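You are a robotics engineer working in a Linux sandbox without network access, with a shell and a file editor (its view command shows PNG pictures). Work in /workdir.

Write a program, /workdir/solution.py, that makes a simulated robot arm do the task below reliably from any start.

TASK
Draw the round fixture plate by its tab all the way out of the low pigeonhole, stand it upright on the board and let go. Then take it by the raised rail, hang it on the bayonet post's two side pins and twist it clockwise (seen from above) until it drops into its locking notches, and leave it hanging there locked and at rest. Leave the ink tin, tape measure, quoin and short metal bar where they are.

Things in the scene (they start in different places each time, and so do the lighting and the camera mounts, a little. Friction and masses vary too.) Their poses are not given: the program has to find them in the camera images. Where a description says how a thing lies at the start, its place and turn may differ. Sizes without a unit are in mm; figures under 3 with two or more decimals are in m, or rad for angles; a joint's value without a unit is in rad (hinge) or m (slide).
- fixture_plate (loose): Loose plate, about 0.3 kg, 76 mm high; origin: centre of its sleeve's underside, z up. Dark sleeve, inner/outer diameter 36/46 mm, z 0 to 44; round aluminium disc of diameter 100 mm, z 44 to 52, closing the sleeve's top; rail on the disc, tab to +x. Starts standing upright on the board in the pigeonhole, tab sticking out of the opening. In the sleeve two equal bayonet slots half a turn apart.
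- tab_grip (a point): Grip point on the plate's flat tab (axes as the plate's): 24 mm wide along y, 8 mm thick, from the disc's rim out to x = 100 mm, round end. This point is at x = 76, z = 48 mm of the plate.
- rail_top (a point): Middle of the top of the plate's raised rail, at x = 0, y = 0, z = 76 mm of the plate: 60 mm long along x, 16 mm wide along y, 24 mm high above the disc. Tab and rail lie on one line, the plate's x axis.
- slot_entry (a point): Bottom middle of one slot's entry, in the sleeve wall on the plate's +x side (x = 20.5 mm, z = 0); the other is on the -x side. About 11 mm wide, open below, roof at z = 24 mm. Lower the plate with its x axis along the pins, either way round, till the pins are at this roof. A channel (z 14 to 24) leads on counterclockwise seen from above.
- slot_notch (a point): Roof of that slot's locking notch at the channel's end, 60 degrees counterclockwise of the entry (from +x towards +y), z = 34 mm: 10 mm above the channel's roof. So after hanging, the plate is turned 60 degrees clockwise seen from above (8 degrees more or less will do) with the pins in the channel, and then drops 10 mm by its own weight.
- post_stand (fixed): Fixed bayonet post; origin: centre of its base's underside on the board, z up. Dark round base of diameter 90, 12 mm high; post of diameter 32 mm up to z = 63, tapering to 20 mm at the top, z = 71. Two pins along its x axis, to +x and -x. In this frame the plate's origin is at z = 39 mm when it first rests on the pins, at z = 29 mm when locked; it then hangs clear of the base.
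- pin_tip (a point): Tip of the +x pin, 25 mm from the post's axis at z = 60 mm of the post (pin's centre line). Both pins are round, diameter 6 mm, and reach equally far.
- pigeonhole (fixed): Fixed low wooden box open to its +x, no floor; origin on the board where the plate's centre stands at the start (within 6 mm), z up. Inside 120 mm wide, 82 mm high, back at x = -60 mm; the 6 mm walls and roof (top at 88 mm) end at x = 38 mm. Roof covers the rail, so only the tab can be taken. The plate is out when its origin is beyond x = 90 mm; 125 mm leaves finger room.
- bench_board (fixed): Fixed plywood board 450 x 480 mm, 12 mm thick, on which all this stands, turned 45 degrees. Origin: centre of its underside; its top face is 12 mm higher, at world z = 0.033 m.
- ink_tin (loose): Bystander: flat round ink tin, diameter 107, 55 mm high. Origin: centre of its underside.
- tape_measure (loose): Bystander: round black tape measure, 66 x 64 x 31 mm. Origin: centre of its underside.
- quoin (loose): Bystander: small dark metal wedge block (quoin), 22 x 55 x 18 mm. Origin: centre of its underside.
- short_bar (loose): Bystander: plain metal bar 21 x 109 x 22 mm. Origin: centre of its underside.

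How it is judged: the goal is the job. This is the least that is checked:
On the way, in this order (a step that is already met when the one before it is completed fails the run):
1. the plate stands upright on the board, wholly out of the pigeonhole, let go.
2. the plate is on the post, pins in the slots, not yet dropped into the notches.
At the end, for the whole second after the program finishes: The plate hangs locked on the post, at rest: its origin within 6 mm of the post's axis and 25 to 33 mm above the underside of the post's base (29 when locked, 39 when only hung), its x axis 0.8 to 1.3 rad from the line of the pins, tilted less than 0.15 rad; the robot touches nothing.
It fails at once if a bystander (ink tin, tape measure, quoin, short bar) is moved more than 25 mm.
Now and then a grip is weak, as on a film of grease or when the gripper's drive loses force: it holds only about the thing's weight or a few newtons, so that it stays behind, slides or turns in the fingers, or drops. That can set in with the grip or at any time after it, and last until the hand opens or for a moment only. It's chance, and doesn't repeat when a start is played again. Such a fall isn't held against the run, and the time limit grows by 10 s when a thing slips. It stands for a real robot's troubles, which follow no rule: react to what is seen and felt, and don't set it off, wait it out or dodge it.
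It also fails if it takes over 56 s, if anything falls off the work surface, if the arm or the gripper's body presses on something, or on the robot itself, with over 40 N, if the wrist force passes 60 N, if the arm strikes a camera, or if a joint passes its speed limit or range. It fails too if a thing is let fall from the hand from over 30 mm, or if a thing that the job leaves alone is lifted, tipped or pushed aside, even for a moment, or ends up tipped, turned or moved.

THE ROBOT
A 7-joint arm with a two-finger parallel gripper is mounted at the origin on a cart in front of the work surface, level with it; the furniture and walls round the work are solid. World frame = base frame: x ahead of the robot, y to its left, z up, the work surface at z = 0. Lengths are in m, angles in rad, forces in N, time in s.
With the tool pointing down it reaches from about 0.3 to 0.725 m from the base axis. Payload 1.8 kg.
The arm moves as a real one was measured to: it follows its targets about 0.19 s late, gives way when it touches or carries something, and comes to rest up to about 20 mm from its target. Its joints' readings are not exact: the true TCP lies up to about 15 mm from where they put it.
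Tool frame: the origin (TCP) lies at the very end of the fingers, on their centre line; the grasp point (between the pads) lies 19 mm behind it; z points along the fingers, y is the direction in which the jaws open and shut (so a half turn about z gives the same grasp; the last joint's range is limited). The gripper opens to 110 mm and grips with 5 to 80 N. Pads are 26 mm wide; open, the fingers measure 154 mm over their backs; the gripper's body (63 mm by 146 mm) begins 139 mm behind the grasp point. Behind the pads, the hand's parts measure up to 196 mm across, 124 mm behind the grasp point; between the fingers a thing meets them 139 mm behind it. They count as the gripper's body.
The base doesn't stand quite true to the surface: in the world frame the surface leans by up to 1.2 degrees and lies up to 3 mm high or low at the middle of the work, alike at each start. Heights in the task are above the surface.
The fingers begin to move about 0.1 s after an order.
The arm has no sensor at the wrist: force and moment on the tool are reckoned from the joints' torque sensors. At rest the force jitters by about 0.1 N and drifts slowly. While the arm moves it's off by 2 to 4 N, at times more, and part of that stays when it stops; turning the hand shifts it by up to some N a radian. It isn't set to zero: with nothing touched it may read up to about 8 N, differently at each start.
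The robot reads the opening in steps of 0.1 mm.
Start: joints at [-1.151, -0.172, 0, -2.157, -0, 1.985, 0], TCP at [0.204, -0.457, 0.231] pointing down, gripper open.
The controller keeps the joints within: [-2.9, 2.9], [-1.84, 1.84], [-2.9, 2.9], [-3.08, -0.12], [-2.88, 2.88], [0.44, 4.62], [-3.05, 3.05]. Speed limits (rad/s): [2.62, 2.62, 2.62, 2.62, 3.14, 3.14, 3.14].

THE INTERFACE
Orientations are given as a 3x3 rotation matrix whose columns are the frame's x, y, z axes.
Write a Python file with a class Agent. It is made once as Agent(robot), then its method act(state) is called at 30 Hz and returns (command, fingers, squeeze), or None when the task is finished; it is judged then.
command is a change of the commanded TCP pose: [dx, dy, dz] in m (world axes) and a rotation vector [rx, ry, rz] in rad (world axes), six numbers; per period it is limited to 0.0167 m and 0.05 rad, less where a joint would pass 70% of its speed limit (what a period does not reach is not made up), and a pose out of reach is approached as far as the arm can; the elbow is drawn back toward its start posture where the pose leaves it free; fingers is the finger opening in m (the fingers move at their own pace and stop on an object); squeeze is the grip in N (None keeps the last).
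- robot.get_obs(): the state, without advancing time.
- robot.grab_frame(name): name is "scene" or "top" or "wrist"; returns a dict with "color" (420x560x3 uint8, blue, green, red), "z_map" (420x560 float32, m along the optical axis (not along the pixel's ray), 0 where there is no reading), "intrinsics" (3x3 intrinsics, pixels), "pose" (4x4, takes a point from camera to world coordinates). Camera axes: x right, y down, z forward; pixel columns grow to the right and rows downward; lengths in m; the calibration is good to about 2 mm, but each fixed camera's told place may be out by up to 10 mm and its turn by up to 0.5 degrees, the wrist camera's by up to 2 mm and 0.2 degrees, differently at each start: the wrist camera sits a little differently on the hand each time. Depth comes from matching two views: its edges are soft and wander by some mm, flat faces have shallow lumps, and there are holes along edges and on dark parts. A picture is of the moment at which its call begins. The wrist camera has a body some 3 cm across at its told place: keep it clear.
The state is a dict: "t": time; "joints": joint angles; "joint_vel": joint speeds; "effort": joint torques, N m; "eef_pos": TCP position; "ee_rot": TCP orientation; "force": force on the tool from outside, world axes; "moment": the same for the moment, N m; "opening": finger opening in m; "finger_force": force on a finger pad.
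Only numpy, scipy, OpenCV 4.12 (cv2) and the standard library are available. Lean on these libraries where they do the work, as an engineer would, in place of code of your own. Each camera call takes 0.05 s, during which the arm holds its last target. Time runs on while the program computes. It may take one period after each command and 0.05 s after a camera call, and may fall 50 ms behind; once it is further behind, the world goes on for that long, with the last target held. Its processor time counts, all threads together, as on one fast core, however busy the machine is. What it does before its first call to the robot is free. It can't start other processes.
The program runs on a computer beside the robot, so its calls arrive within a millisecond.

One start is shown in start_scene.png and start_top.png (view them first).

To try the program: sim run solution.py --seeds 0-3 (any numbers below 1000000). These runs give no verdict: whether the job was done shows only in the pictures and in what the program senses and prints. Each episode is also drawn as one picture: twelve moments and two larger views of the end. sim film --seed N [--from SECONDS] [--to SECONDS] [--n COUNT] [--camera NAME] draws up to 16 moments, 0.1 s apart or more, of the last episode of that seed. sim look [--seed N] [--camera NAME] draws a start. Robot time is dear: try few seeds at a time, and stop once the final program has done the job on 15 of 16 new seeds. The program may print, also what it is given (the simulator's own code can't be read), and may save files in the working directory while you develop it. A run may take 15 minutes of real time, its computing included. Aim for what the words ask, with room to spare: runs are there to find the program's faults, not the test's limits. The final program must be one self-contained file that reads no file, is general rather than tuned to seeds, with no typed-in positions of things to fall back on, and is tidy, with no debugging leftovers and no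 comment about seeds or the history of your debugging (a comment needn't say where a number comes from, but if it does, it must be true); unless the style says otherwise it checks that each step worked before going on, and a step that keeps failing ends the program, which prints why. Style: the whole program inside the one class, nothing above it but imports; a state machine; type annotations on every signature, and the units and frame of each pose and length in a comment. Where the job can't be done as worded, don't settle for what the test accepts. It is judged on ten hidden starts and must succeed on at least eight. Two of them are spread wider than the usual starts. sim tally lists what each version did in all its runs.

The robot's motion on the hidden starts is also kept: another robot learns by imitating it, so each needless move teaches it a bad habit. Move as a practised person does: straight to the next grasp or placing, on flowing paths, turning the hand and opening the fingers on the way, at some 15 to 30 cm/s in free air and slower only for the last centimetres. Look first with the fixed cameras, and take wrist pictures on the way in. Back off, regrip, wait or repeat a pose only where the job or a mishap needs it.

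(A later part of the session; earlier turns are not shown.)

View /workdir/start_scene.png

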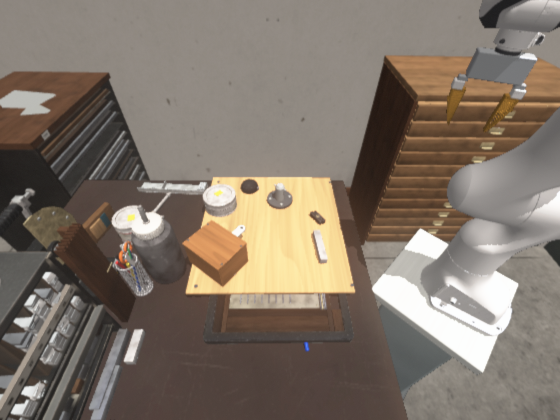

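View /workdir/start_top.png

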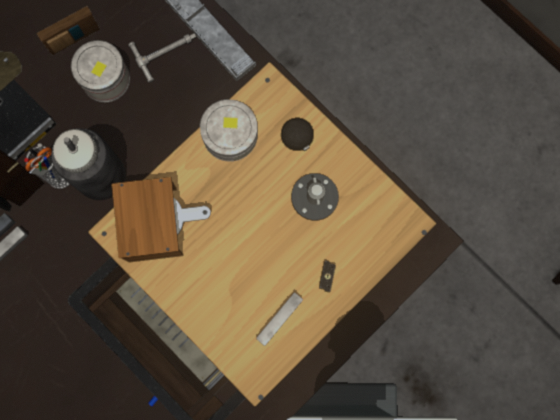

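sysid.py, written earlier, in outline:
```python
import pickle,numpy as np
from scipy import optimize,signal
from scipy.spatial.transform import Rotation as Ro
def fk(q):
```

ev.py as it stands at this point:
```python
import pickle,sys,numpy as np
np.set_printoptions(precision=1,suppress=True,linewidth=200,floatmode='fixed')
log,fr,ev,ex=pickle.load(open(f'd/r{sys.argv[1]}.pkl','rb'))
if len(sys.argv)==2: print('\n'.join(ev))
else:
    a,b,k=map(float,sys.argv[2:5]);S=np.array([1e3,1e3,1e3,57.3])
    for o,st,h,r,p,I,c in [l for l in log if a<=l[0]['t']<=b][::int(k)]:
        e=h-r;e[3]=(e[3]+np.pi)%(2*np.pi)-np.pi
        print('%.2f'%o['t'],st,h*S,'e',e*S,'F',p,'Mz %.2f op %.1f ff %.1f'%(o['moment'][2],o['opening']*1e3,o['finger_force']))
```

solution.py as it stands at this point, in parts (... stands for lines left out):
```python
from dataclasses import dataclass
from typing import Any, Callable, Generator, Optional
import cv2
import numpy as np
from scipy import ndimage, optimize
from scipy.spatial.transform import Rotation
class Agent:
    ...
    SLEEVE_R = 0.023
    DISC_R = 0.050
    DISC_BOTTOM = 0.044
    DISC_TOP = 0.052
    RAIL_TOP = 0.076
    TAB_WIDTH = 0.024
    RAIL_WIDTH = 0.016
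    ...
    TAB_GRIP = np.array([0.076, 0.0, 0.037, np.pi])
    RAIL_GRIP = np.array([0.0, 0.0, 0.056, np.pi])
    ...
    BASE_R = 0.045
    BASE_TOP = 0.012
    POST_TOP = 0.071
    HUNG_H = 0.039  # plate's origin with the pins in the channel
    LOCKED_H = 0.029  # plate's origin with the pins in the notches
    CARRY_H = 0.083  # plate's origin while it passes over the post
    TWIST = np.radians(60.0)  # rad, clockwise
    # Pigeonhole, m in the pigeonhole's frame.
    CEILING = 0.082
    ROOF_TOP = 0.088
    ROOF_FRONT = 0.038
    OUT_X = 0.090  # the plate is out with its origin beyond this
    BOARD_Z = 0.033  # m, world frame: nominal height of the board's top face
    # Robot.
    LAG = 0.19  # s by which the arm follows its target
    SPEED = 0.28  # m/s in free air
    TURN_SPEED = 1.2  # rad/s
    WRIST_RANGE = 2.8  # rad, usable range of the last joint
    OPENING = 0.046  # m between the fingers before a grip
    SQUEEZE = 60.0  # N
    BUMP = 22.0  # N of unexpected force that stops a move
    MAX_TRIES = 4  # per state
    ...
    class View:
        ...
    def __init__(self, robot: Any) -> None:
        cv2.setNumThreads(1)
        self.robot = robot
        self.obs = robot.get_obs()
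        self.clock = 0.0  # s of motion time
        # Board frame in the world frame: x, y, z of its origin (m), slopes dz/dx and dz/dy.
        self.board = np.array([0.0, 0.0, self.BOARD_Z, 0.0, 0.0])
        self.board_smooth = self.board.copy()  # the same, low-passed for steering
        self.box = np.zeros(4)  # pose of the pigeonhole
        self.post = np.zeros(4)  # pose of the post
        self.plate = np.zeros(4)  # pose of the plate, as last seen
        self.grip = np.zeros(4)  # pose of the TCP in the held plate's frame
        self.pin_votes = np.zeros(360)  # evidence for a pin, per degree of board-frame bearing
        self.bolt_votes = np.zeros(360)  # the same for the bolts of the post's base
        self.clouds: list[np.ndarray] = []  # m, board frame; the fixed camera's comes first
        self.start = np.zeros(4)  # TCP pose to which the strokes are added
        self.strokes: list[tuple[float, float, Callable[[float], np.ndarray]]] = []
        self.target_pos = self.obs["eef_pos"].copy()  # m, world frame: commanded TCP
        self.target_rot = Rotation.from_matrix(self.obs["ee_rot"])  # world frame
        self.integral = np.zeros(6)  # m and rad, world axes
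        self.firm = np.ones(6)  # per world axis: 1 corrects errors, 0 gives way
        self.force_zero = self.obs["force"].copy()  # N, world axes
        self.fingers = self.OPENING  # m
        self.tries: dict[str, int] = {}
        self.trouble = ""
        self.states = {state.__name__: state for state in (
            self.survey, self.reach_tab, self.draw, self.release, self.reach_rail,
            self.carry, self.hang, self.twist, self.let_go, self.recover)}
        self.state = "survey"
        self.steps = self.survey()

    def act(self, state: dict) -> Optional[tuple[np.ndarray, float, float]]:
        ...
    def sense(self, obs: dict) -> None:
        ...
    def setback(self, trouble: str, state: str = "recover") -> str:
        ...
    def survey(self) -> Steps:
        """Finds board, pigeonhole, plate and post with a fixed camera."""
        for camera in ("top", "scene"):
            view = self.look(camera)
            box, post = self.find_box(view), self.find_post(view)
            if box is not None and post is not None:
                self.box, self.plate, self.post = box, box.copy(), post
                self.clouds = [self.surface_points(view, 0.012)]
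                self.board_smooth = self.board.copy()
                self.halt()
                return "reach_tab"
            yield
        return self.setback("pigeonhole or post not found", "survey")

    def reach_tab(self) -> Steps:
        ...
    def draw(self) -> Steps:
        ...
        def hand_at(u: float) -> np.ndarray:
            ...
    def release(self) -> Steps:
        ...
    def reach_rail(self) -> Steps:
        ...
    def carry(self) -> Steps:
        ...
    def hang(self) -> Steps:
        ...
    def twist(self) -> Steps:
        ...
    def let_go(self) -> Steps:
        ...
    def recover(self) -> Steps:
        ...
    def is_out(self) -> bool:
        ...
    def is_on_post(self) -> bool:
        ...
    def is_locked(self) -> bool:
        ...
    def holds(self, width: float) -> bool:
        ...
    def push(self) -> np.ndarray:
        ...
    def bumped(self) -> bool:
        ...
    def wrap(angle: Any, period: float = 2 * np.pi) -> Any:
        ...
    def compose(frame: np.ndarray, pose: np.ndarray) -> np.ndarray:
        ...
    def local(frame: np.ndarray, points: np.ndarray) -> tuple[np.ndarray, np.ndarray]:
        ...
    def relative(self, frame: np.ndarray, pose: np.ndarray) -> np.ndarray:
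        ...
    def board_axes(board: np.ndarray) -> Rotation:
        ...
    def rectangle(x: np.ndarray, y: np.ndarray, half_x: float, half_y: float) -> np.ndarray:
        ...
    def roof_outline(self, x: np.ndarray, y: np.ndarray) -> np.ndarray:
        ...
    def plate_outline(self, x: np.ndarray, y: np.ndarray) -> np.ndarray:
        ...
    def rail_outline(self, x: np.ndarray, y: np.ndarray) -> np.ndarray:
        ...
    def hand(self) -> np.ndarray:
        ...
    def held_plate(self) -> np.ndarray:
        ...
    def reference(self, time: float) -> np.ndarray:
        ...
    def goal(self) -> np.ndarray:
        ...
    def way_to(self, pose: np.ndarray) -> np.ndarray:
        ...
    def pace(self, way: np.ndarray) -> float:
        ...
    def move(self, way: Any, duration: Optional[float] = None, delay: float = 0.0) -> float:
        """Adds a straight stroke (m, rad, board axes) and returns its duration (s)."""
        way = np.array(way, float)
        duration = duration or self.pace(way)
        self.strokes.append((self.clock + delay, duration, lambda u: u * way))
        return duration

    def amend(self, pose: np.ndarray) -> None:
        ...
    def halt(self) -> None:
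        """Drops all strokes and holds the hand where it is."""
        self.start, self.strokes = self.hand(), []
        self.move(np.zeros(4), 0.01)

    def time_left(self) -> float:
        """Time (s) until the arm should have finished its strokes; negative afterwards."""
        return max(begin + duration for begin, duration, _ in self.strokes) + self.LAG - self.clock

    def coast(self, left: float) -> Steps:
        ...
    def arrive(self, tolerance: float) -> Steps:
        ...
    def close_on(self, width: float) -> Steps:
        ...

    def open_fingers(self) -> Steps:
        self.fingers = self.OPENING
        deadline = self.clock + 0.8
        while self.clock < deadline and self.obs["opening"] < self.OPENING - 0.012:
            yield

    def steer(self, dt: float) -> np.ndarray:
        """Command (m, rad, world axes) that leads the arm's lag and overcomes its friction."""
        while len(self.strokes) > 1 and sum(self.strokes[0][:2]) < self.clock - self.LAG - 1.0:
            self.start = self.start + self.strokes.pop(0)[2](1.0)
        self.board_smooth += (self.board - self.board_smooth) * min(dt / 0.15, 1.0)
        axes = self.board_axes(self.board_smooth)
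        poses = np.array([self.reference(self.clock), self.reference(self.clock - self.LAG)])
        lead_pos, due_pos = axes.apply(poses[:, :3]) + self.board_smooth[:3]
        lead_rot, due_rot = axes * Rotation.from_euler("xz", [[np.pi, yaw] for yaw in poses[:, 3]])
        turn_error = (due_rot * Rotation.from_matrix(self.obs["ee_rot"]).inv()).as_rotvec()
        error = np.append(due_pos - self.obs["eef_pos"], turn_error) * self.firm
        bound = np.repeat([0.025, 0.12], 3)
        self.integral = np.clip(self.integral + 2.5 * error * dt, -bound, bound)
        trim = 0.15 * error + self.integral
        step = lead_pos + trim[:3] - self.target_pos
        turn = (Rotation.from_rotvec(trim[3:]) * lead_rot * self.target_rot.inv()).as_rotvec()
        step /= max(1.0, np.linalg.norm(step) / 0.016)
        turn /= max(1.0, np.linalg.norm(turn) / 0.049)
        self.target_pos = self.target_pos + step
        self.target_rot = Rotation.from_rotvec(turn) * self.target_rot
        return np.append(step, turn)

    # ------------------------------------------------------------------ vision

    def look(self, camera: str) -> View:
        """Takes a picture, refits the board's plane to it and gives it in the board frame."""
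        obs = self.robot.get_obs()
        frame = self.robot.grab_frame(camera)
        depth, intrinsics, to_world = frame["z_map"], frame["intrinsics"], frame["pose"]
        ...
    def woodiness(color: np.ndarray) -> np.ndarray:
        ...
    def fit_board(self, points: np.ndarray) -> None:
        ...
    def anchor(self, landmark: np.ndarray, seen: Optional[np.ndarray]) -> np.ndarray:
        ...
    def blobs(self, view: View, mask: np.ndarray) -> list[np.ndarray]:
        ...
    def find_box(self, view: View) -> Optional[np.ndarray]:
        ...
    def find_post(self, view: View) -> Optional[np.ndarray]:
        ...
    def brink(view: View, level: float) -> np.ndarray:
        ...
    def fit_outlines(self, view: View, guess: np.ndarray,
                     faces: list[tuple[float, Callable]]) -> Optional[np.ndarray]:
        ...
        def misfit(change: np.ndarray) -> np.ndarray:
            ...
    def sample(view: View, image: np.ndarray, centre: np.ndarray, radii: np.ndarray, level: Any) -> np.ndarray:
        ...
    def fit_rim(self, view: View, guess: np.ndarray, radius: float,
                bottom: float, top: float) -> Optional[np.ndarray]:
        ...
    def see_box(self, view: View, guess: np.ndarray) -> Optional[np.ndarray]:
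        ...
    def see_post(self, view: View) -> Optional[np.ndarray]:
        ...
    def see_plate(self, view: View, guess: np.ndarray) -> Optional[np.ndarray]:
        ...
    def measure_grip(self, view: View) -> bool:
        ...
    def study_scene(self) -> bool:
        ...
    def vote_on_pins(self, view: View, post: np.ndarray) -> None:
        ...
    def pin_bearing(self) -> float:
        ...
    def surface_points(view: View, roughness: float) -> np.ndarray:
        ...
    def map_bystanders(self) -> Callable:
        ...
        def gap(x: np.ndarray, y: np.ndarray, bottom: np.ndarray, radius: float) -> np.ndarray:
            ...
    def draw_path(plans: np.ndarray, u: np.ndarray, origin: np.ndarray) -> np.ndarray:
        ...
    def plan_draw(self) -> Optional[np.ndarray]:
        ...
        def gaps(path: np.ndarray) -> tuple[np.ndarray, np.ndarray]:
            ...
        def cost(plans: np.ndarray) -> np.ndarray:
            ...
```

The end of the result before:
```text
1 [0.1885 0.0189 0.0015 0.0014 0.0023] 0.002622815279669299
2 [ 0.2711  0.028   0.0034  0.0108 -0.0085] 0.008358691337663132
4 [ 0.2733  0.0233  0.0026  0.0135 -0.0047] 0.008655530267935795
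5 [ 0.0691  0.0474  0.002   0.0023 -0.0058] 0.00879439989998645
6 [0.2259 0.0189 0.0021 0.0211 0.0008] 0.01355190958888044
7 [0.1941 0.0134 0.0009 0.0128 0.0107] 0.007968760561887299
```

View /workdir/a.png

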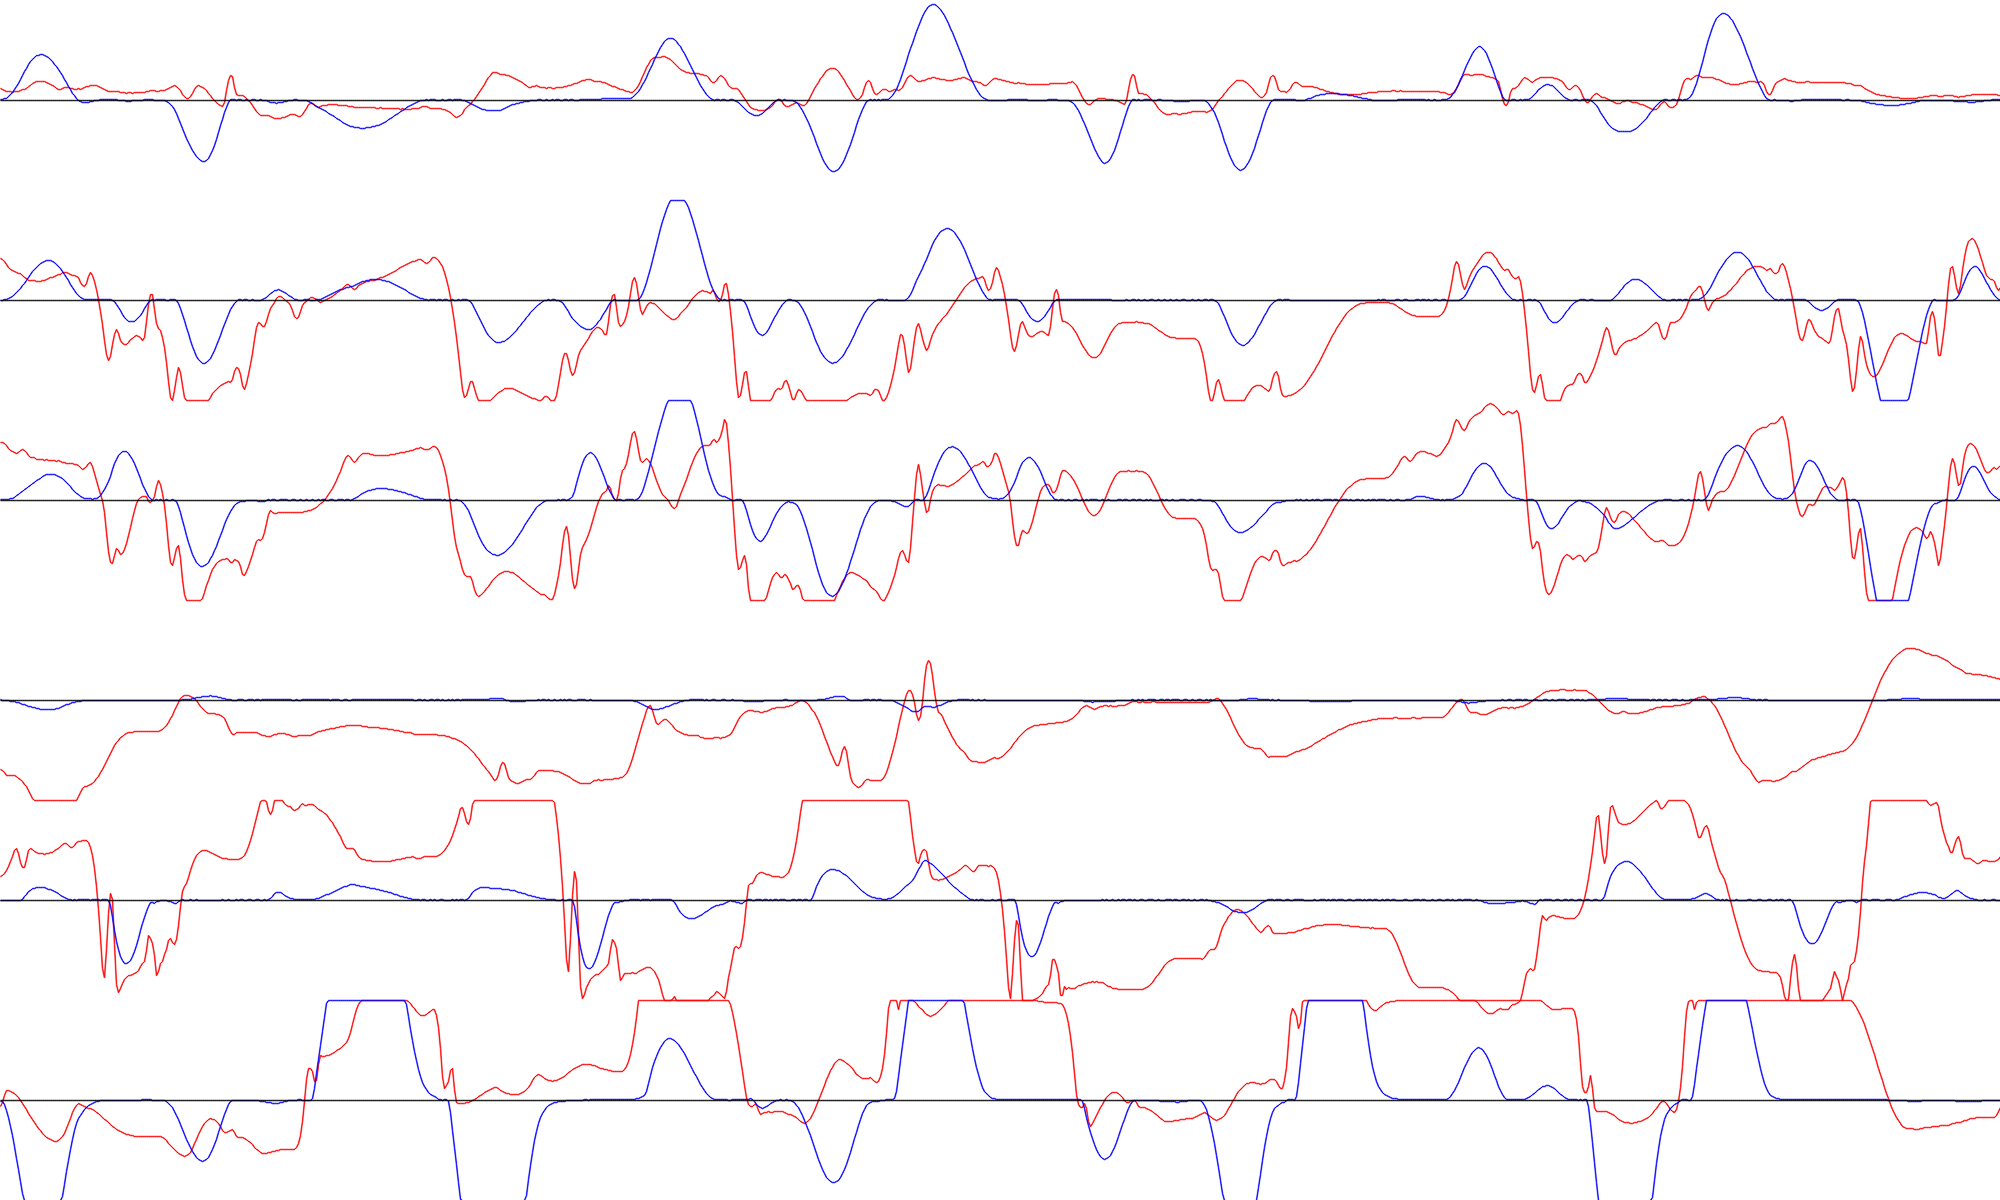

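```bash
cd /workdir; which gcc cc g++; cat > s3.py <<'E'
from sysid import *
v=signal.savgol_filter(q,5,3,1,1/30,axis=0)
k=[0,1,3,4,5,6]
vq=np.linalg.solve(J[:,:,k],J@v[...,None])[...,0];aq=signal.savgol_filter(vq,5,2,1,1/30,axis=0)
print('vel sensor err',(qd-v).std(0),(qd[1:]-v[:-1]).std(0))
for d in (0,1,2,3,4):
  n=np.arange(130,len(q));e=np.c_[u[n-d]-x[n],(U[n-d]*R[n].inv()).as_rotvec()];eq=np.linalg.solve(J[n][:,:,k],e[...,None])[...,0]
  print('d',d)
  for G in ([1,2,4],[0,3,5]):
   for j in G:
    if j==3: continue
    m=abs(v[n,k[j]])>.015;o=[i for i in G if i!=j]
    A=np.c_[-eq[:,o],vq[n][:,G],aq[n][:,G],np.sign(v[n,k[j]]),np.ones(len(n))][m];c=np.linalg.lstsq(A,eq[m,j])[0];print(k[j]+1,m.sum(),c,'%.4f'%(A@c-eq[m,j]).std())
E
python3 s3.py
```

```text
vel sensor err [0.0015 0.0015 0.0016 0.0015 0.0015 0.0016 0.0023] [0.0083 0.0133 0.008  0.0144 0.0031 0.0093 0.0334]
d 0
2 634 [-0.6819 -0.1788  0.2313 -0.17   -0.1     0.0205 -0.0085  0.0019  0.0074 -0.0063] 0.0019
4 671 [-0.7669  0.2908 -0.1873  0.245   0.1203 -0.0142  0.0172  0.004   0.0037  0.0029] 0.0027
6 449 [-0.6048  0.8619 -0.0881  0.1261  0.1441 -0.0039  0.007   0.0073  0.0167  0.0031] 0.0021
1 640 [-0.0299 -0.1434  0.1736 -0.0467 -0.0298  0.0174  0.0044 -0.0017  0.002   0.0011] 0.0026
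7 717 [-0.6689  0.2376 -0.134   0.0788  0.1899 -0.007   0.0035  0.0118  0.0154  0.009 ] 0.0032
d 1
2 634 [-0.6759 -0.1638  0.2001 -0.1451 -0.0815  0.0181 -0.008   0.0006  0.0071 -0.0063] 0.0015
4 671 [-0.7667  0.2646 -0.1633  0.2155  0.1005 -0.0113  0.0126  0.0025  0.0037  0.0031] 0.0023
6 449 [-0.5532  0.8337 -0.0749  0.1116  0.1313 -0.0025  0.0052  0.0052  0.0167  0.0028] 0.0020
1 640 [-0.0242 -0.1261  0.144  -0.036  -0.0219  0.0129  0.0034 -0.0007  0.002   0.0012] 0.0020
7 717 [-0.7146  0.2222 -0.1173  0.0736  0.1593 -0.0036  0.0011  0.006   0.0142  0.0088] 0.0030
d 2
2 634 [-0.6824 -0.158   0.169  -0.1231 -0.0675  0.0157 -0.0077 -0.0008  0.0066 -0.0064] 0.0013
4 671 [-0.77    0.247  -0.1373  0.1824  0.0822 -0.0087  0.0084  0.0014  0.0037  0.0033] 0.0020
6 449 [-0.5193  0.8175 -0.0656  0.098   0.1158 -0.001   0.003   0.0024  0.0166  0.0026] 0.0019
1 640 [-0.019  -0.1142  0.1134 -0.0278 -0.0159  0.0091  0.0027  0.      0.002   0.0012] 0.0016
7 717 [-0.7607  0.2087 -0.0984  0.065   0.1273 -0.0005 -0.0008  0.0012  0.0135  0.0087] 0.0029
d 3
2 634 [-0.6975 -0.1587  0.1381 -0.1025 -0.057   0.0134 -0.0072 -0.0021  0.0061 -0.0064] 0.0013
4 671 [-0.7722  0.2372 -0.1093  0.1468  0.0657 -0.0065  0.005   0.0007  0.0036  0.0035] 0.0018
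6 449 [-0.5067  0.8163 -0.0607  0.0861  0.0988  0.0004  0.0007 -0.0006  0.0165  0.0026] 0.0019
1 640 [-0.0142 -0.106   0.0821 -0.0215 -0.011   0.0062  0.0025  0.0005  0.002   0.0012] 0.0014
7 717 [-0.7926  0.1972 -0.0759  0.0537  0.0941  0.0021 -0.0022 -0.0026  0.0134  0.0087] 0.0030
d 4
2 634 [-0.7174 -0.1633  0.1075 -0.0821 -0.0489  0.0114 -0.0067 -0.003   0.0055 -0.0064] 0.0014
4 671 [-0.7724  0.2339 -0.0804  0.1101  0.0513 -0.0049  0.0025  0.0005  0.0036  0.0037] 0.0017
6 449 [-0.5115  0.8265 -0.0595  0.0758  0.0819  0.0016 -0.0015 -0.0035  0.0163  0.0026] 0.0019
1 640 [-0.0094 -0.0994  0.0501 -0.0163 -0.0067  0.0042  0.0025  0.0008  0.002   0.0011] 0.0012
7 717 [-0.8073  0.187  -0.0507  0.0407  0.06    0.0041 -0.0028 -0.0054  0.0135  0.0087] 0.0030
which: no gcc in (/usr/local/sbin:/usr/local/bin:/usr/sbin:/usr/bin:/sbin:/bin)
which: no cc in (/usr/local/sbin:/usr/local/bin:/usr/sbin:/usr/bin:/sbin:/bin)
which: no g++ in (/usr/local/sbin:/usr/local/bin:/usr/sbin:/usr/bin:/sbin:/bin)
```

```bash
cd /workdir; cat > model.py <<'E'
from sysid import *
ms=[4.97,.647,3.23,3.59,1.23,1.67,.735];cm=[(0,0,-.05),(0,-.03,0),(.028,.039,-.067),(-.053,.104,.027),(-.012,.041,-.038),(.06,-.014,-.01),(.01,0,.06)]
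def frames(q):
    T=np.eye(4);o=[]
    for (a,d,al),t in zip(DH,q):
        ca,sa=1-abs(al),al;c,s=np.cos(t),np.sin(t)
        T=T@np.array([[c,-s,0,a],[s*ca,c*ca,-sa,-d*sa],[s*sa,c*sa,ca,d*ca],[0,0,0,1]]);o.append(T)
    return np.array(o)
def kin(q):
    F=frames(q);Z=F[:,:3,2];O=F[:,:3,3];p=O[6]+.3483*Z[6];return p,F[6,:3,:3],np.vstack([np.cross(Z,p-O).T,Z.T])
def dyn(q):
    F=frames(q);Z=F[:,:3,2];O=F[:,:3,3];M=np.zeros((7,7))
    for i,m,c in list(zip(range(7),ms,cm))+[(6,1.3,(0,0,.17))]:
        Jv=np.cross(Z,F[i,:3,:3]@c+O[i]-O).T;Jw=Z.T.copy();Jv[:,i+1:]=0;Jw[:,i+1:]=0;M+=m*Jv.T@Jv+m*.005*Jw.T@Jw
    return M,np.vstack([np.cross(Z,O[6]+.107*Z[6]-O).T,Z.T])
Rt=kin(q[0])[1].T@R[0].as_matrix();Q0=q[0]
def ik(qc,p,Rm,g):
    for it in range(2):
        x_,r,j=kin(qc);e=np.r_[p-x_,Ro.from_matrix(Rm@(r@Rt).T).as_rotvec()];P=np.linalg.pinv(j);qc=qc+P@e+(it==0)*g*(np.eye(7)-P@j)@(Q0-qc)
    return qc
# Kq7 Dq7 kx kr dx dr F7 arm2 delay tau | b7
P0=np.r_[40,30,50,25,35,25,10, 4,6,5,5,3,2,1, 750,15,37,2, .6,1.6,.6,1,.8,.9,.35, .2,.1, .04,.07]
def step(P,B,M,Jf,qq,vv,fr,qt,h):
    e=qt-qq;kx=np.repeat(P[:,14:16],3,1);dx=np.repeat(P[:,16:18],3,1)
    tau=P[:,:7]*e-P[:,7:14]*vv+((e@Jf.T)*kx-(vv@Jf.T)*dx)@Jf+B
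    Mi=np.linalg.inv(M+np.eye(7)*np.repeat(P[:,25:27],[4,3],1)[:,None,:])*h
    vv=vv+np.einsum('bij,bj->bi',Mi,tau+fr)
    for it in range(2):
        for j in range(7):
            f=np.clip(fr[:,j]-vv[:,j]/Mi[:,j,j],-P[:,18+j],P[:,18+j]);vv+=Mi[:,:,j]*(f-fr[:,j])[:,None];fr[:,j]=f
    return qq+h*vv,vv
if __name__=='__main__':
    Um=U.as_matrix();best=None
    for g in (0,.002,.005,.01,.02,.05,.1):
        qc=[q[0]]
        for i in range(1,len(q)):qc.append(ik(qc[-1],u[i],Um[i],g))
        qc=np.array(qc);r=np.sqrt(np.mean((qc[:-6,2]-q[6:,2])**2));print(g,r)
        if best is None or r<best[0]:best=(r,qc)
    qc=best[1];DY=[dyn(a) for a in q];W=np.array([1,1,1,.2,.2,.1])
    def run(X):
        P=P0*np.exp(X[:,:29]);B=X[:,29:];n=len(X);qq=np.tile(q[0],(n,1));y=qq.copy();vv=0*qq;fr=0*qq;out=[];h=1/120
        for i in range(len(q)-1):
            out.append((qq-q[i])@J[i].T*W)
            for k in range(4):
                s=np.clip(i+.5+(k+.5)/4-P[:,27]*30,0,len(q)-1.001);a=s.astype(int);f=(s-a)[:,None];y+=(qc[a]*(1-f)+qc[a+1]*f-y)*(h/(h+P[:,28:29]))
                qq,vv=step(P,B,*DY[i],qq,vv,fr,y,h)
        return np.c_[np.array(out)[60:].transpose(1,0,2).reshape(n,-1),X*.006]
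    def jc(X):
        r=run(X+np.r_[np.zeros((1,36)),np.eye(36)*.01]);return ((r[1:]-r[0])/.01).T
    print(run(np.zeros((1,36)))[0,:-36].reshape(-1,6).std(0)*1e3)
    r=optimize.least_squares(lambda X:run(X[None])[0],np.zeros(36),jc,max_nfev=25)
    print(P0*np.exp(r.x[:29]),r.x[29:],r.fun[:-36].reshape(-1,6).std(0)*1e3);np.save('d/fit.npy',r.x)
E
time python3 model.py
```

```text
0 0.533397831588754
0.002 0.5909696729842963
0.005 0.6069758477194961
0.01 0.6122379703338265
0.02 0.6155400651418068
0.05 0.6197626891543246
0.1 0.6216967649581095
[ 2.3045  5.3377 11.4786  4.2994  2.7379  0.9232]
[ 50.0387   0.991   24.7138  31.1045  41.6013  17.6822  26.0914   3.1186  13.0149   4.3662   1.912   12.0393   2.2509   4.1231 737.8064   0.4162 128.2799
   0.655    0.1884   0.7186   0.4447   1.222    0.1879   0.6761   0.4544   0.8437   0.214    0.0206   0.0126] [-2.6904  4.3755  1.2196 -2.9881  0.0524 -0.371  -0.2428] [2.4265 3.5629 9.8398 3.0272 2.3839 1.0048]

real	0m34.168s
user	0m40.372s
sys	0m0.096s
```

```bash
cd /workdir; sed -i 's/@(Q0-qc)/@((Q0-qc)*[0,0,1,0,0,0,0])/; s/for g in (0,.002,.005,.01,.02,.05,.1)/for g in (.02,.03,.04,.05,.07,.1,.2)/' model.py; time python3 model.py; python3 -c "
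from sysid import *
print(q[::30,2]);print(q[::30,0])"
```

```text
0.02 0.021578222559623262
0.03 0.01740235185440489
0.04 0.03462108429221353
0.05 0.047412295797979745
0.07 0.06404899545475959
0.1 0.07797120035972709
0.2 0.09546093477508408
[1.9725 3.3022 1.3413 0.4881 1.0849 0.8252]
[ 26.9448  27.4814  54.9478  22.1962  24.529   19.3562   9.5139   4.2865   5.9881   6.7695   5.1755   2.6774   1.6202   1.1414 363.8517  14.8989  32.9657
   1.9876   0.619    0.9766   0.8559   0.6623   0.6128   0.6416   0.3399   0.1913   0.0614   0.0415   0.0453] [-0.2144  1.001   0.0355 -0.4951  0.1288 -0.1479 -0.1963] [0.4541 0.4239 0.3756 0.2342 0.3945 0.3166]
[ 0.      0.0255  0.1866  0.3494  0.3109  0.2485  0.2086  0.1493  0.0068 -0.0015 -0.0031 -0.0099 -0.0109 -0.0569 -0.0611 -0.0535  0.0654  0.0431 -0.0047
 -0.0921  0.0815  0.132   0.0971 -0.0166 -0.0215 -0.0656 -0.106  -0.0404 -0.0317  0.0287  0.052   0.0478 -0.037   0.0308  0.0898  0.0715  0.0469  0.0324
  0.0214 -0.0171  0.0189  0.0466  0.0339 -0.2019 -0.1756 -0.0829  0.0948]
[-1.151  -1.1013 -0.6429 -0.0988  0.0743  0.2099  0.3303  0.3887  0.3622  0.3591  0.3302  0.2191  0.2106  0.2242  0.2271  0.2271  0.3085  0.3148  0.3022
  0.2056  0.2695  0.3762  0.4109  0.3627  0.353   0.289   0.2255  0.1787  0.1702  0.1853  0.2268  0.2503  0.2231  0.2741  0.4141  0.4311  0.4411  0.4497
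  0.4596  0.5139  0.5139  0.5102  0.5102  0.3039  0.2362  0.2042  0.3526]

real	0m26.523s
user	0m30.163s
sys	0m0.064s
```

```bash
cd /workdir; python3 - <<'E'
s=open('solution.py').read()
a=s.index("    def steer(");b=s.index("    # ------------------------------------------------------------------ vision")
s=s[:a]+'''    def jacobians(self) -> tuple[np.ndarray, np.ndarray]:
        """Jacobians (m and rad per rad, world axes) of the TCP and of the flange."""
        link, axes, origins = np.eye(4), [], []
        for (a, d, side), angle in zip(self.LINKS, self.obs["joints"]):
            c, s, level = np.cos(angle), np.sin(angle), 1 - abs(side)
            link = link @ [[c, -s, 0, a], [s * level, c * level, -side, -d * side],
                           [s * side, c * side, level, d * level], [0, 0, 0, 1]]
            axes.append(link[:3, 2])
            origins.append(link[:3, 3])
        tcp, flange = (np.c_[np.cross(axes, point - origins), axes].T
                       for point in (self.obs["eef_pos"], origins[-1] + self.FLANGE * axes[-1]))
        return tcp, flange

    def ease_into_board(self) -> None:
        """Spreads a step of the board frame over a short stroke, so that the path stays smooth."""
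        if np.array_equal(self.board, self.board_steered):
            return
        place = self.reference(self.clock)[:3]
        in_world = self.board_axes(self.board_steered).apply(place) + self.board_steered[:3]
        step = np.append(self.board_axes(self.board).inv().apply(in_world - self.board[:3]) - place, 0.0)
        self.strokes.append((self.clock, 0.4 + 20 * np.linalg.norm(step), lambda u: (1 - u) * step))
        self.board_steered = self.board.copy()

    def steer(self, dt: float) -> np.ndarray:
        """Command (m, rad, world axes) that makes the springy, sticky arm follow the reference.

        The target is set off from the reference by as much as the arm's springs must stretch to
        overcome damping, inertia, joint friction and the load; feedback trims the rest.
        """
        self.ease_into_board()
        while self.strokes and sum(self.strokes[0][:2]) < self.clock - 2 * self.LAG:
            self.start = self.start + self.strokes.pop(0)[2](1.0)
        axes, tick = self.board_axes(self.board), self.LAG / 3
        poses = np.array([self.reference(self.clock - i * tick) for i in range(5)])
        path = np.c_[axes.apply(poses[:, :3]) + self.board[:3], np.zeros((5, 2)), poses[:, 3]]
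        lead_rot, due_rot = axes * Rotation.from_euler("xz", [[np.pi, yaw] for yaw in poses[[1, 3], 3]])

        tcp, flange = self.jacobians()
        stiffness, damping, inertia = (np.diag(joints) + flange.T * np.repeat(tool, 3) @ flange
                                       for joints, tool in (self.STIFFNESS, self.DAMPING, self.INERTIA))
        inverse = np.linalg.pinv(tcp)
        speeds = inverse @ (path[0] - path[2]) / (2 * tick)
        accelerations = inverse @ (path[0] - 2 * path[1] + path[2]) / tick ** 2
        turn_error = (due_rot * Rotation.from_matrix(self.obs["ee_rot"]).inv()).as_rotvec()
        error = np.append(path[3, :3] - self.obs["eef_pos"], turn_error) * self.firm
        speed_error = ((path[2] - path[4]) / (2 * tick) - tcp @ self.obs["joint_vel"]) * self.firm
        G = self.G
        self.integral = np.clip(self.integral + np.repeat(G[0:2], 3) * error * dt, -self.TRIM_LIMIT, self.TRIM_LIMIT)
        sliding = np.tanh((speeds + G[6] * inverse @ error) / G[7])
        torque = (G[9] * damping @ speeds + G[10] * inertia @ accelerations + G[8] * self.FRICTION * sliding
                  + tcp[2] * self.load)
        trim = tcp @ np.linalg.solve(stiffness, torque) + np.repeat(G[2:4], 3) * error + np.repeat(G[4:6], 3) * speed_error + self.integral

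        step = path[1, :3] + trim[:3] - self.target_pos
        turn = (Rotation.from_rotvec(trim[3:]) * lead_rot * self.target_rot.inv()).as_rotvec()
        step /= max(1.0, np.linalg.norm(step) / 0.016)
        turn /= max(1.0, np.linalg.norm(turn) / 0.049)
        self.target_pos = self.target_pos + step
        self.target_rot = Rotation.from_rotvec(turn) * self.target_rot
        return np.append(step, turn)

'''+s[b:]
s=s.replace("    LAG = 0.19  # s by which the arm follows its target\n",'''    # Modified Denavit-Hartenberg links: a (m), d (m), sine of the twist.
    LINKS = ((0, 0.333, 0), (0, 0, -1), (0, 0.316, 1), (0.0825, 0, 1),
             (-0.0825, 0.384, -1), (0, 0, 1), (0.088, 0, 1))
    FLANGE = 0.107  # m from the last joint, along its axis
    # How the arm follows its target, SI units: per joint, then for the flange's shift and turn.
    STIFFNESS = ((30, 28, 52, 23, 26, 20, 10), (370, 15))
    DAMPING = ((4.2, 6, 6.5, 5.1, 2.7, 1.7, 1.1), (34, 2))
    INERTIA = ((0.3, 0.8, 0.3, 0.2, 0.1, 0.1, 0.07), (4.0, 0.02))
    FRICTION = np.array([0.62, 0.98, 0.85, 0.66, 0.61, 0.64, 0.34])  # N m per joint
    TRIM_LIMIT = np.repeat([0.025, 0.12], 3)  # m and rad, world axes
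    G = np.array([2, 2, .3, .3, .05, .03, 2, .015, 1, 1, 1])
    LAG = 0.15  # s by which the hand runs behind the strokes
''')
s=s.replace("self.board_smooth = self.board.copy()  # the same, low-passed for steering","self.board_steered = self.board.copy()  # the same, as of the last command").replace("board_smooth","board_steered")
s=s.replace("        self.fingers = self.OPENING  # m\n","        self.load = 0.0  # N of weight in the hand\n        self.fingers = self.OPENING  # m\n")
s=s.replace("        self.target_pos = self.obs","        self.finish = 0.0  # s of motion time at which the planned strokes end\n        self.target_pos = self.obs")
s=s.replace("lambda u: u * way))\n","lambda u: u * way))\n        self.finish = max(self.finish, self.clock + delay + duration)\n")
s=s.replace("self.start, self.strokes = self.hand(), []\n        self.move(np.zeros(4), 0.01)","self.start, self.strokes, self.finish = self.hand(), [], self.clock\n        self.board_steered = self.board.copy()")
s=s.replace("max(begin + duration for begin, duration, _ in self.strokes) + self.LAG","self.finish + self.LAG")
open('solution.py','w').write(s)
E
cat > tune.py <<'E'
import os;os.environ['OMP_NUM_THREADS']=os.environ['OPENBLAS_NUM_THREADS']='1'
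from model import *
from solution import Agent
from multiprocessing import Pool
X=np.load('d/fit.npy')
class Sim:
    def __init__(s,var):
        s.P=(P0*np.exp(X[:29]))[None];s.B=X[None,29:];s.P[0,18:25]*=(.85,1.2)[var];s.P[0,27]+=.01*var;s.rng=np.random.default_rng(0)
        s.qc=q[200].copy();s.q=s.qc[None].copy();s.v=0*s.q;s.fr=0*s.q;s.y=s.q.copy();s.t=0;s.buf=[s.qc]*20;s.p,r,_=kin(s.qc);s.R=r@Rt
    def get_obs(s):
        p,r,_=kin(s.q[0]);return dict(t=s.t,joints=s.q[0],joint_vel=s.v[0]+s.rng.normal(0,.0015,7),eef_pos=p,ee_rot=r@Rt,force=np.zeros(3))
    def adv(s,n):
        d=dyn(s.q[0]);h=1/120
        for k in range(n):
            s.buf.append(s.qc);s.y+=(s.buf[-1-int(round(s.P[0,27]*120))]-s.y)*h/(h+s.P[0,28]);s.q,s.v=step(s.P,s.B,*d,s.q,s.v,s.fr,s.y,h);s.t+=h
def ev(g,var,show=False):
    S=Sim(var);A=Agent(S);A.G=g;A.LAG=g[11];A.halt();E=[];C=[]
    for w,T,d in(([.03,.1,0,.3],1,0),([0,0,-.075,0],1.1,.6),([-.02,-.12,0,0],1.5,2.1),([0,0,.03,0],.6,4),([.01,.076,0,0],.85,4.2),([0,0,-.012,0],.6,4.65),([0,0,.083,0],.8,5.7),([.06,-.15,0,-.8],1.2,6.1),([.003,.002,0,0],.4,7.2),([0,0,-.044,0],1.1,7.7)):A.move(w,T,d)
    i=0
    while S.t<9.3:
        b=A.clock;i+=1
        if i%8==0 and (S.t<1.3 or 6.2<S.t<7.3): A.sense(S.get_obs());S.adv(6)
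        A.sense(S.get_obs());c=A.steer(A.clock-b);S.p=S.p+c[:3];S.R=Ro.from_rotvec(c[3:]).as_matrix()@S.R;S.qc=ik(S.qc,S.p,S.R,.026)
        e=A.hand()-A.reference(A.clock-A.LAG);E.append(np.r_[e[:3],e[3]*.06,A.obs['ee_rot'][:2,2]*.08]);C.append(c*[1,1,1,.15,.15,.15]);S.adv(4)
        if show and i%5==0:print('%.2f'%S.t,np.round(E[-1]*1e3,1))
    E=np.array(E)[20:]*1e3;j=np.sqrt((np.diff(C,axis=0)[20:]**2).sum(1).mean())*1e3
    if show:print(j)
    return np.mean((E**2).sum(1)**1.5)**(1/3)+.5*j
def f(z):return ev(np.exp(z),0)+ev(np.exp(z),1)
if __name__=='__main__':
    m=np.log(np.r_[Agent.G,.15]);sd=np.r_[[.6]*8,.15,.08,.3,.12];print(f(m));rng=np.random.default_rng(0)
    with Pool(4) as p:
        for it in range(16):
            Z=m+sd*rng.normal(size=(40,12));c=np.array(p.map(f,Z));b=Z[np.argsort(c)[:9]];sd=.6*sd+.4*np.sqrt(((b-m)**2).mean(0));m=b.mean(0);print(c.min(),np.exp(m))
    ev(np.exp(m),1,True)
E
time python3 tune.py
```

```bash
cd /workdir; cat > fr.py <<'E'
import pickle,sys,numpy as np,cv2
log,fr,ev,ex=pickle.load(open(f'd/r{sys.argv[1]}.pkl','rb'));a,b=map(float,sys.argv[2:4])
ims=[]
for n,st,o,f,_ in fr:
    if a<=o['t']<=b: im=f['color'].copy();cv2.putText(im,'%s %.2f'%(st,o['t']),(5,25),0,.8,(0,255,255),2);ims.append(im)
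ims=ims[:12]
while len(ims)%4:ims.append(ims[0]*0)
cv2.imwrite('a.png',np.vstack([np.hstack(ims[i:i+4]) for i in range(0,len(ims),4)]))
E
python3 fr.py 1 5 14
```

View /workdir/a.png

```text
6.2282298088774475
6.0081160873809445 [1.9402 2.2674 0.3492 0.3673 0.0465 0.0261 1.6446 0.0208 0.9758 1.0118 1.1212 0.154 ]
5.407457269156912 [1.6466 2.299  0.53   0.2917 0.0607 0.0189 1.6121 0.0238 1.013  0.9904 1.0495 0.1577]
5.419241737795126 [1.6196 2.2592 0.6764 0.2346 0.0692 0.0124 1.7244 0.022  0.9934 1.0021 1.0842 0.1679]
5.155494317028377 [1.3149 1.636  0.6838 0.2512 0.0813 0.0095 1.9192 0.0239 1.015  1.0075 1.049  0.1591]
5.030501918351261 [1.0953 1.5692 0.6209 0.2722 0.0824 0.007  1.8728 0.03   1.0625 1.0222 1.0496 0.1608]
4.835169789401354 [0.996  1.3116 0.971  0.2534 0.0891 0.0075 1.7499 0.0229 1.0742 1.0215 1.023  0.1606]
4.680482127741726 [1.0905 1.2362 0.9863 0.2464 0.0915 0.0081 2.6713 0.027  1.0379 1.0281 1.0925 0.163 ]
4.6310878522383785 [1.1151 1.2127 1.1418 0.3076 0.0882 0.0112 3.3768 0.0264 1.0571 1.0345 1.1378 0.1588]
4.6086787038761265 [1.0386 1.1954 1.1915 0.2251 0.099  0.0109 3.1054 0.0294 1.0811 1.0256 1.1352 0.1631]
4.566379089271429 [0.9573 1.185  1.1973 0.2222 0.1074 0.0173 3.4462 0.0282 1.091  1.0375 1.1007 0.1643]
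4.610710402114625 [0.9888 1.2315 1.2496 0.2603 0.1044 0.0271 2.7978 0.0294 1.0667 1.0312 1.1159 0.1622]
4.5360991815567955 [1.1525 1.2177 1.1913 0.2126 0.1052 0.0289 3.8799 0.0287 1.0605 1.0402 1.1083 0.1632]
4.50710352860272 [1.4699 1.1352 1.3045 0.2099 0.1073 0.0378 4.1371 0.0344 1.0925 1.0475 1.0936 0.1625]
4.478914085794787 [1.6367 1.2525 1.294  0.2134 0.112  0.049  5.4334 0.0357 1.0919 1.0433 1.0892 0.1652]
4.443550182426089 [1.999  1.047  1.1921 0.203  0.1065 0.044  6.6716 0.0339 1.0869 1.0324 1.0796 0.1649]
4.400000548771384 [2.2148 1.0945 1.1886 0.2243 0.1083 0.0615 7.9828 0.0328 1.089  1.0365 1.1015 0.1641]
0.17 [-0.1 -0.  -0.4  0.   0.   0.9]
0.38 [ 0.1  1.1 -1.7  0.  -0.4  0.4]
0.55 [ 0.4  1.1 -0.4  0.3 -0.4  0.2]
0.77 [-0.9 -1.3 -0.8 -0.  -0.4  0. ]
0.98 [-0.7  0.2 -1.2  0.  -0.2  0.1]
1.15 [-2.  -0.6 -0.4 -0.1 -0.6 -0.2]
1.37 [-0.1  0.2  0.5 -0.1 -0.5  0.1]
1.53 [-0.2 -0.4 -0.3 -0.1 -0.4  0. ]
1.70 [-0.7  0.2 -0.2  0.  -0.4 -0. ]
1.87 [-0.2 -0.7  0.5 -0.  -0.2 -0.1]
2.03 [-0.2 -0.6  0.4  0.  -0.1 -0.2]
2.20 [-0.  -0.6  0.3  0.  -0.  -0.3]
2.37 [ 0.5 -1.1  0.1 -0.   0.  -0.4]
2.53 [ 0.6 -0.3 -1.4  0.2 -0.1 -0.2]
2.70 [ 0.8 -0.9 -0.5  0.2 -0.  -0.3]
2.87 [-0.   0.7  0.4  0.3  0.1 -0.3]
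3.03 [ 0.2  0.2 -0.5  0.2  0.  -0.3]
3.20 [ 0.6 -0.3 -0.2  0.2  0.  -0.2]
3.37 [ 0.3  0.7 -0.1  0.1  0.1 -0.2]
3.53 [ 0.3 -0.  -0.5  0.1  0.  -0.2]
3.70 [-0.2  0.2 -0.1  0.1 -0.1 -0.3]
3.87 [-0.1  0.5 -0.1  0.  -0.1 -0.3]
4.03 [-0.   0.3 -0.2  0.  -0.1 -0.3]
4.20 [ 0.   0.2 -0.1 -0.  -0.1 -0.3]
4.37 [ 1.   0.5 -0.4 -0.   0.3 -0.1]
4.53 [ 1.  -0.1 -1.3 -0.   0.4  0. ]
4.70 [ 1.5 -0.8  1.   0.2  0.5  0.2]
4.87 [-0.7  0.1  1.   0.2  0.3  0.4]
5.03 [-1.4 -0.3 -1.4  0.2 -0.   0.4]
5.20 [-1.  -0.7  0.2  0.1 -0.3  0.3]
5.37 [-0.5 -0.4  1.   0.  -0.3  0.2]
5.53 [-0.1 -0.1  0.5  0.  -0.3  0.3]
5.70 [-0.3  0.2  0.5  0.  -0.3  0.3]
5.87 [-0.3  0.1  0.5  0.  -0.3  0.2]
6.03 [ 0.3  0.8 -0.6  0.1 -0.1  0.4]
6.20 [ 0.7  1.1 -1.2  0.1 -0.1  0.3]
6.42 [-0.2  0.   0.2 -0.   0.2  0.3]
6.58 [-0.2 -0.3 -0.5 -0.3  0.3  0.1]
6.80 [ 0.9 -0.   0.8  0.9  0.4 -0.4]
7.02 [-1.1 -0.4 -0.1  2.5 -0.2 -0.5]
7.18 [-0.3 -0.3  0.3  1.2 -0.1 -0.1]
7.40 [-0.9  0.2  0.4  0.  -0.1 -0.2]
7.57 [-1.2 -0.9  0.1 -0.2 -0.1 -0.2]
7.73 [-0.2 -1.1 -0.3 -0.1  0.  -0.2]
7.90 [-0.1 -1.1 -0.5 -0.1  0.  -0.3]
8.07 [-0.3 -0.5  0.5 -0.1  0.  -0.2]
8.23 [ 0.5  0.2  0.9 -0.   0.3 -0.1]
8.40 [ 0.4 -0.5 -0.9 -0.1  0.2 -0.2]
8.57 [ 0.6  0.1 -0.  -0.1  0.2 -0.1]
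8.73 [ 0.3 -0.2  0.3 -0.1  0.2 -0.1]
8.90 [-0.5 -0.5  0.6 -0.1 -0.  -0.2]
9.07 [-0.6 -0.2  0.7 -0.1 -0.  -0.1]
9.23 [-0.6 -0.3  0.5 -0.1 -0.1 -0.1]
1.716818599082495

real	2m41.033s
user	8m54.195s
sys	0m0.238s
```

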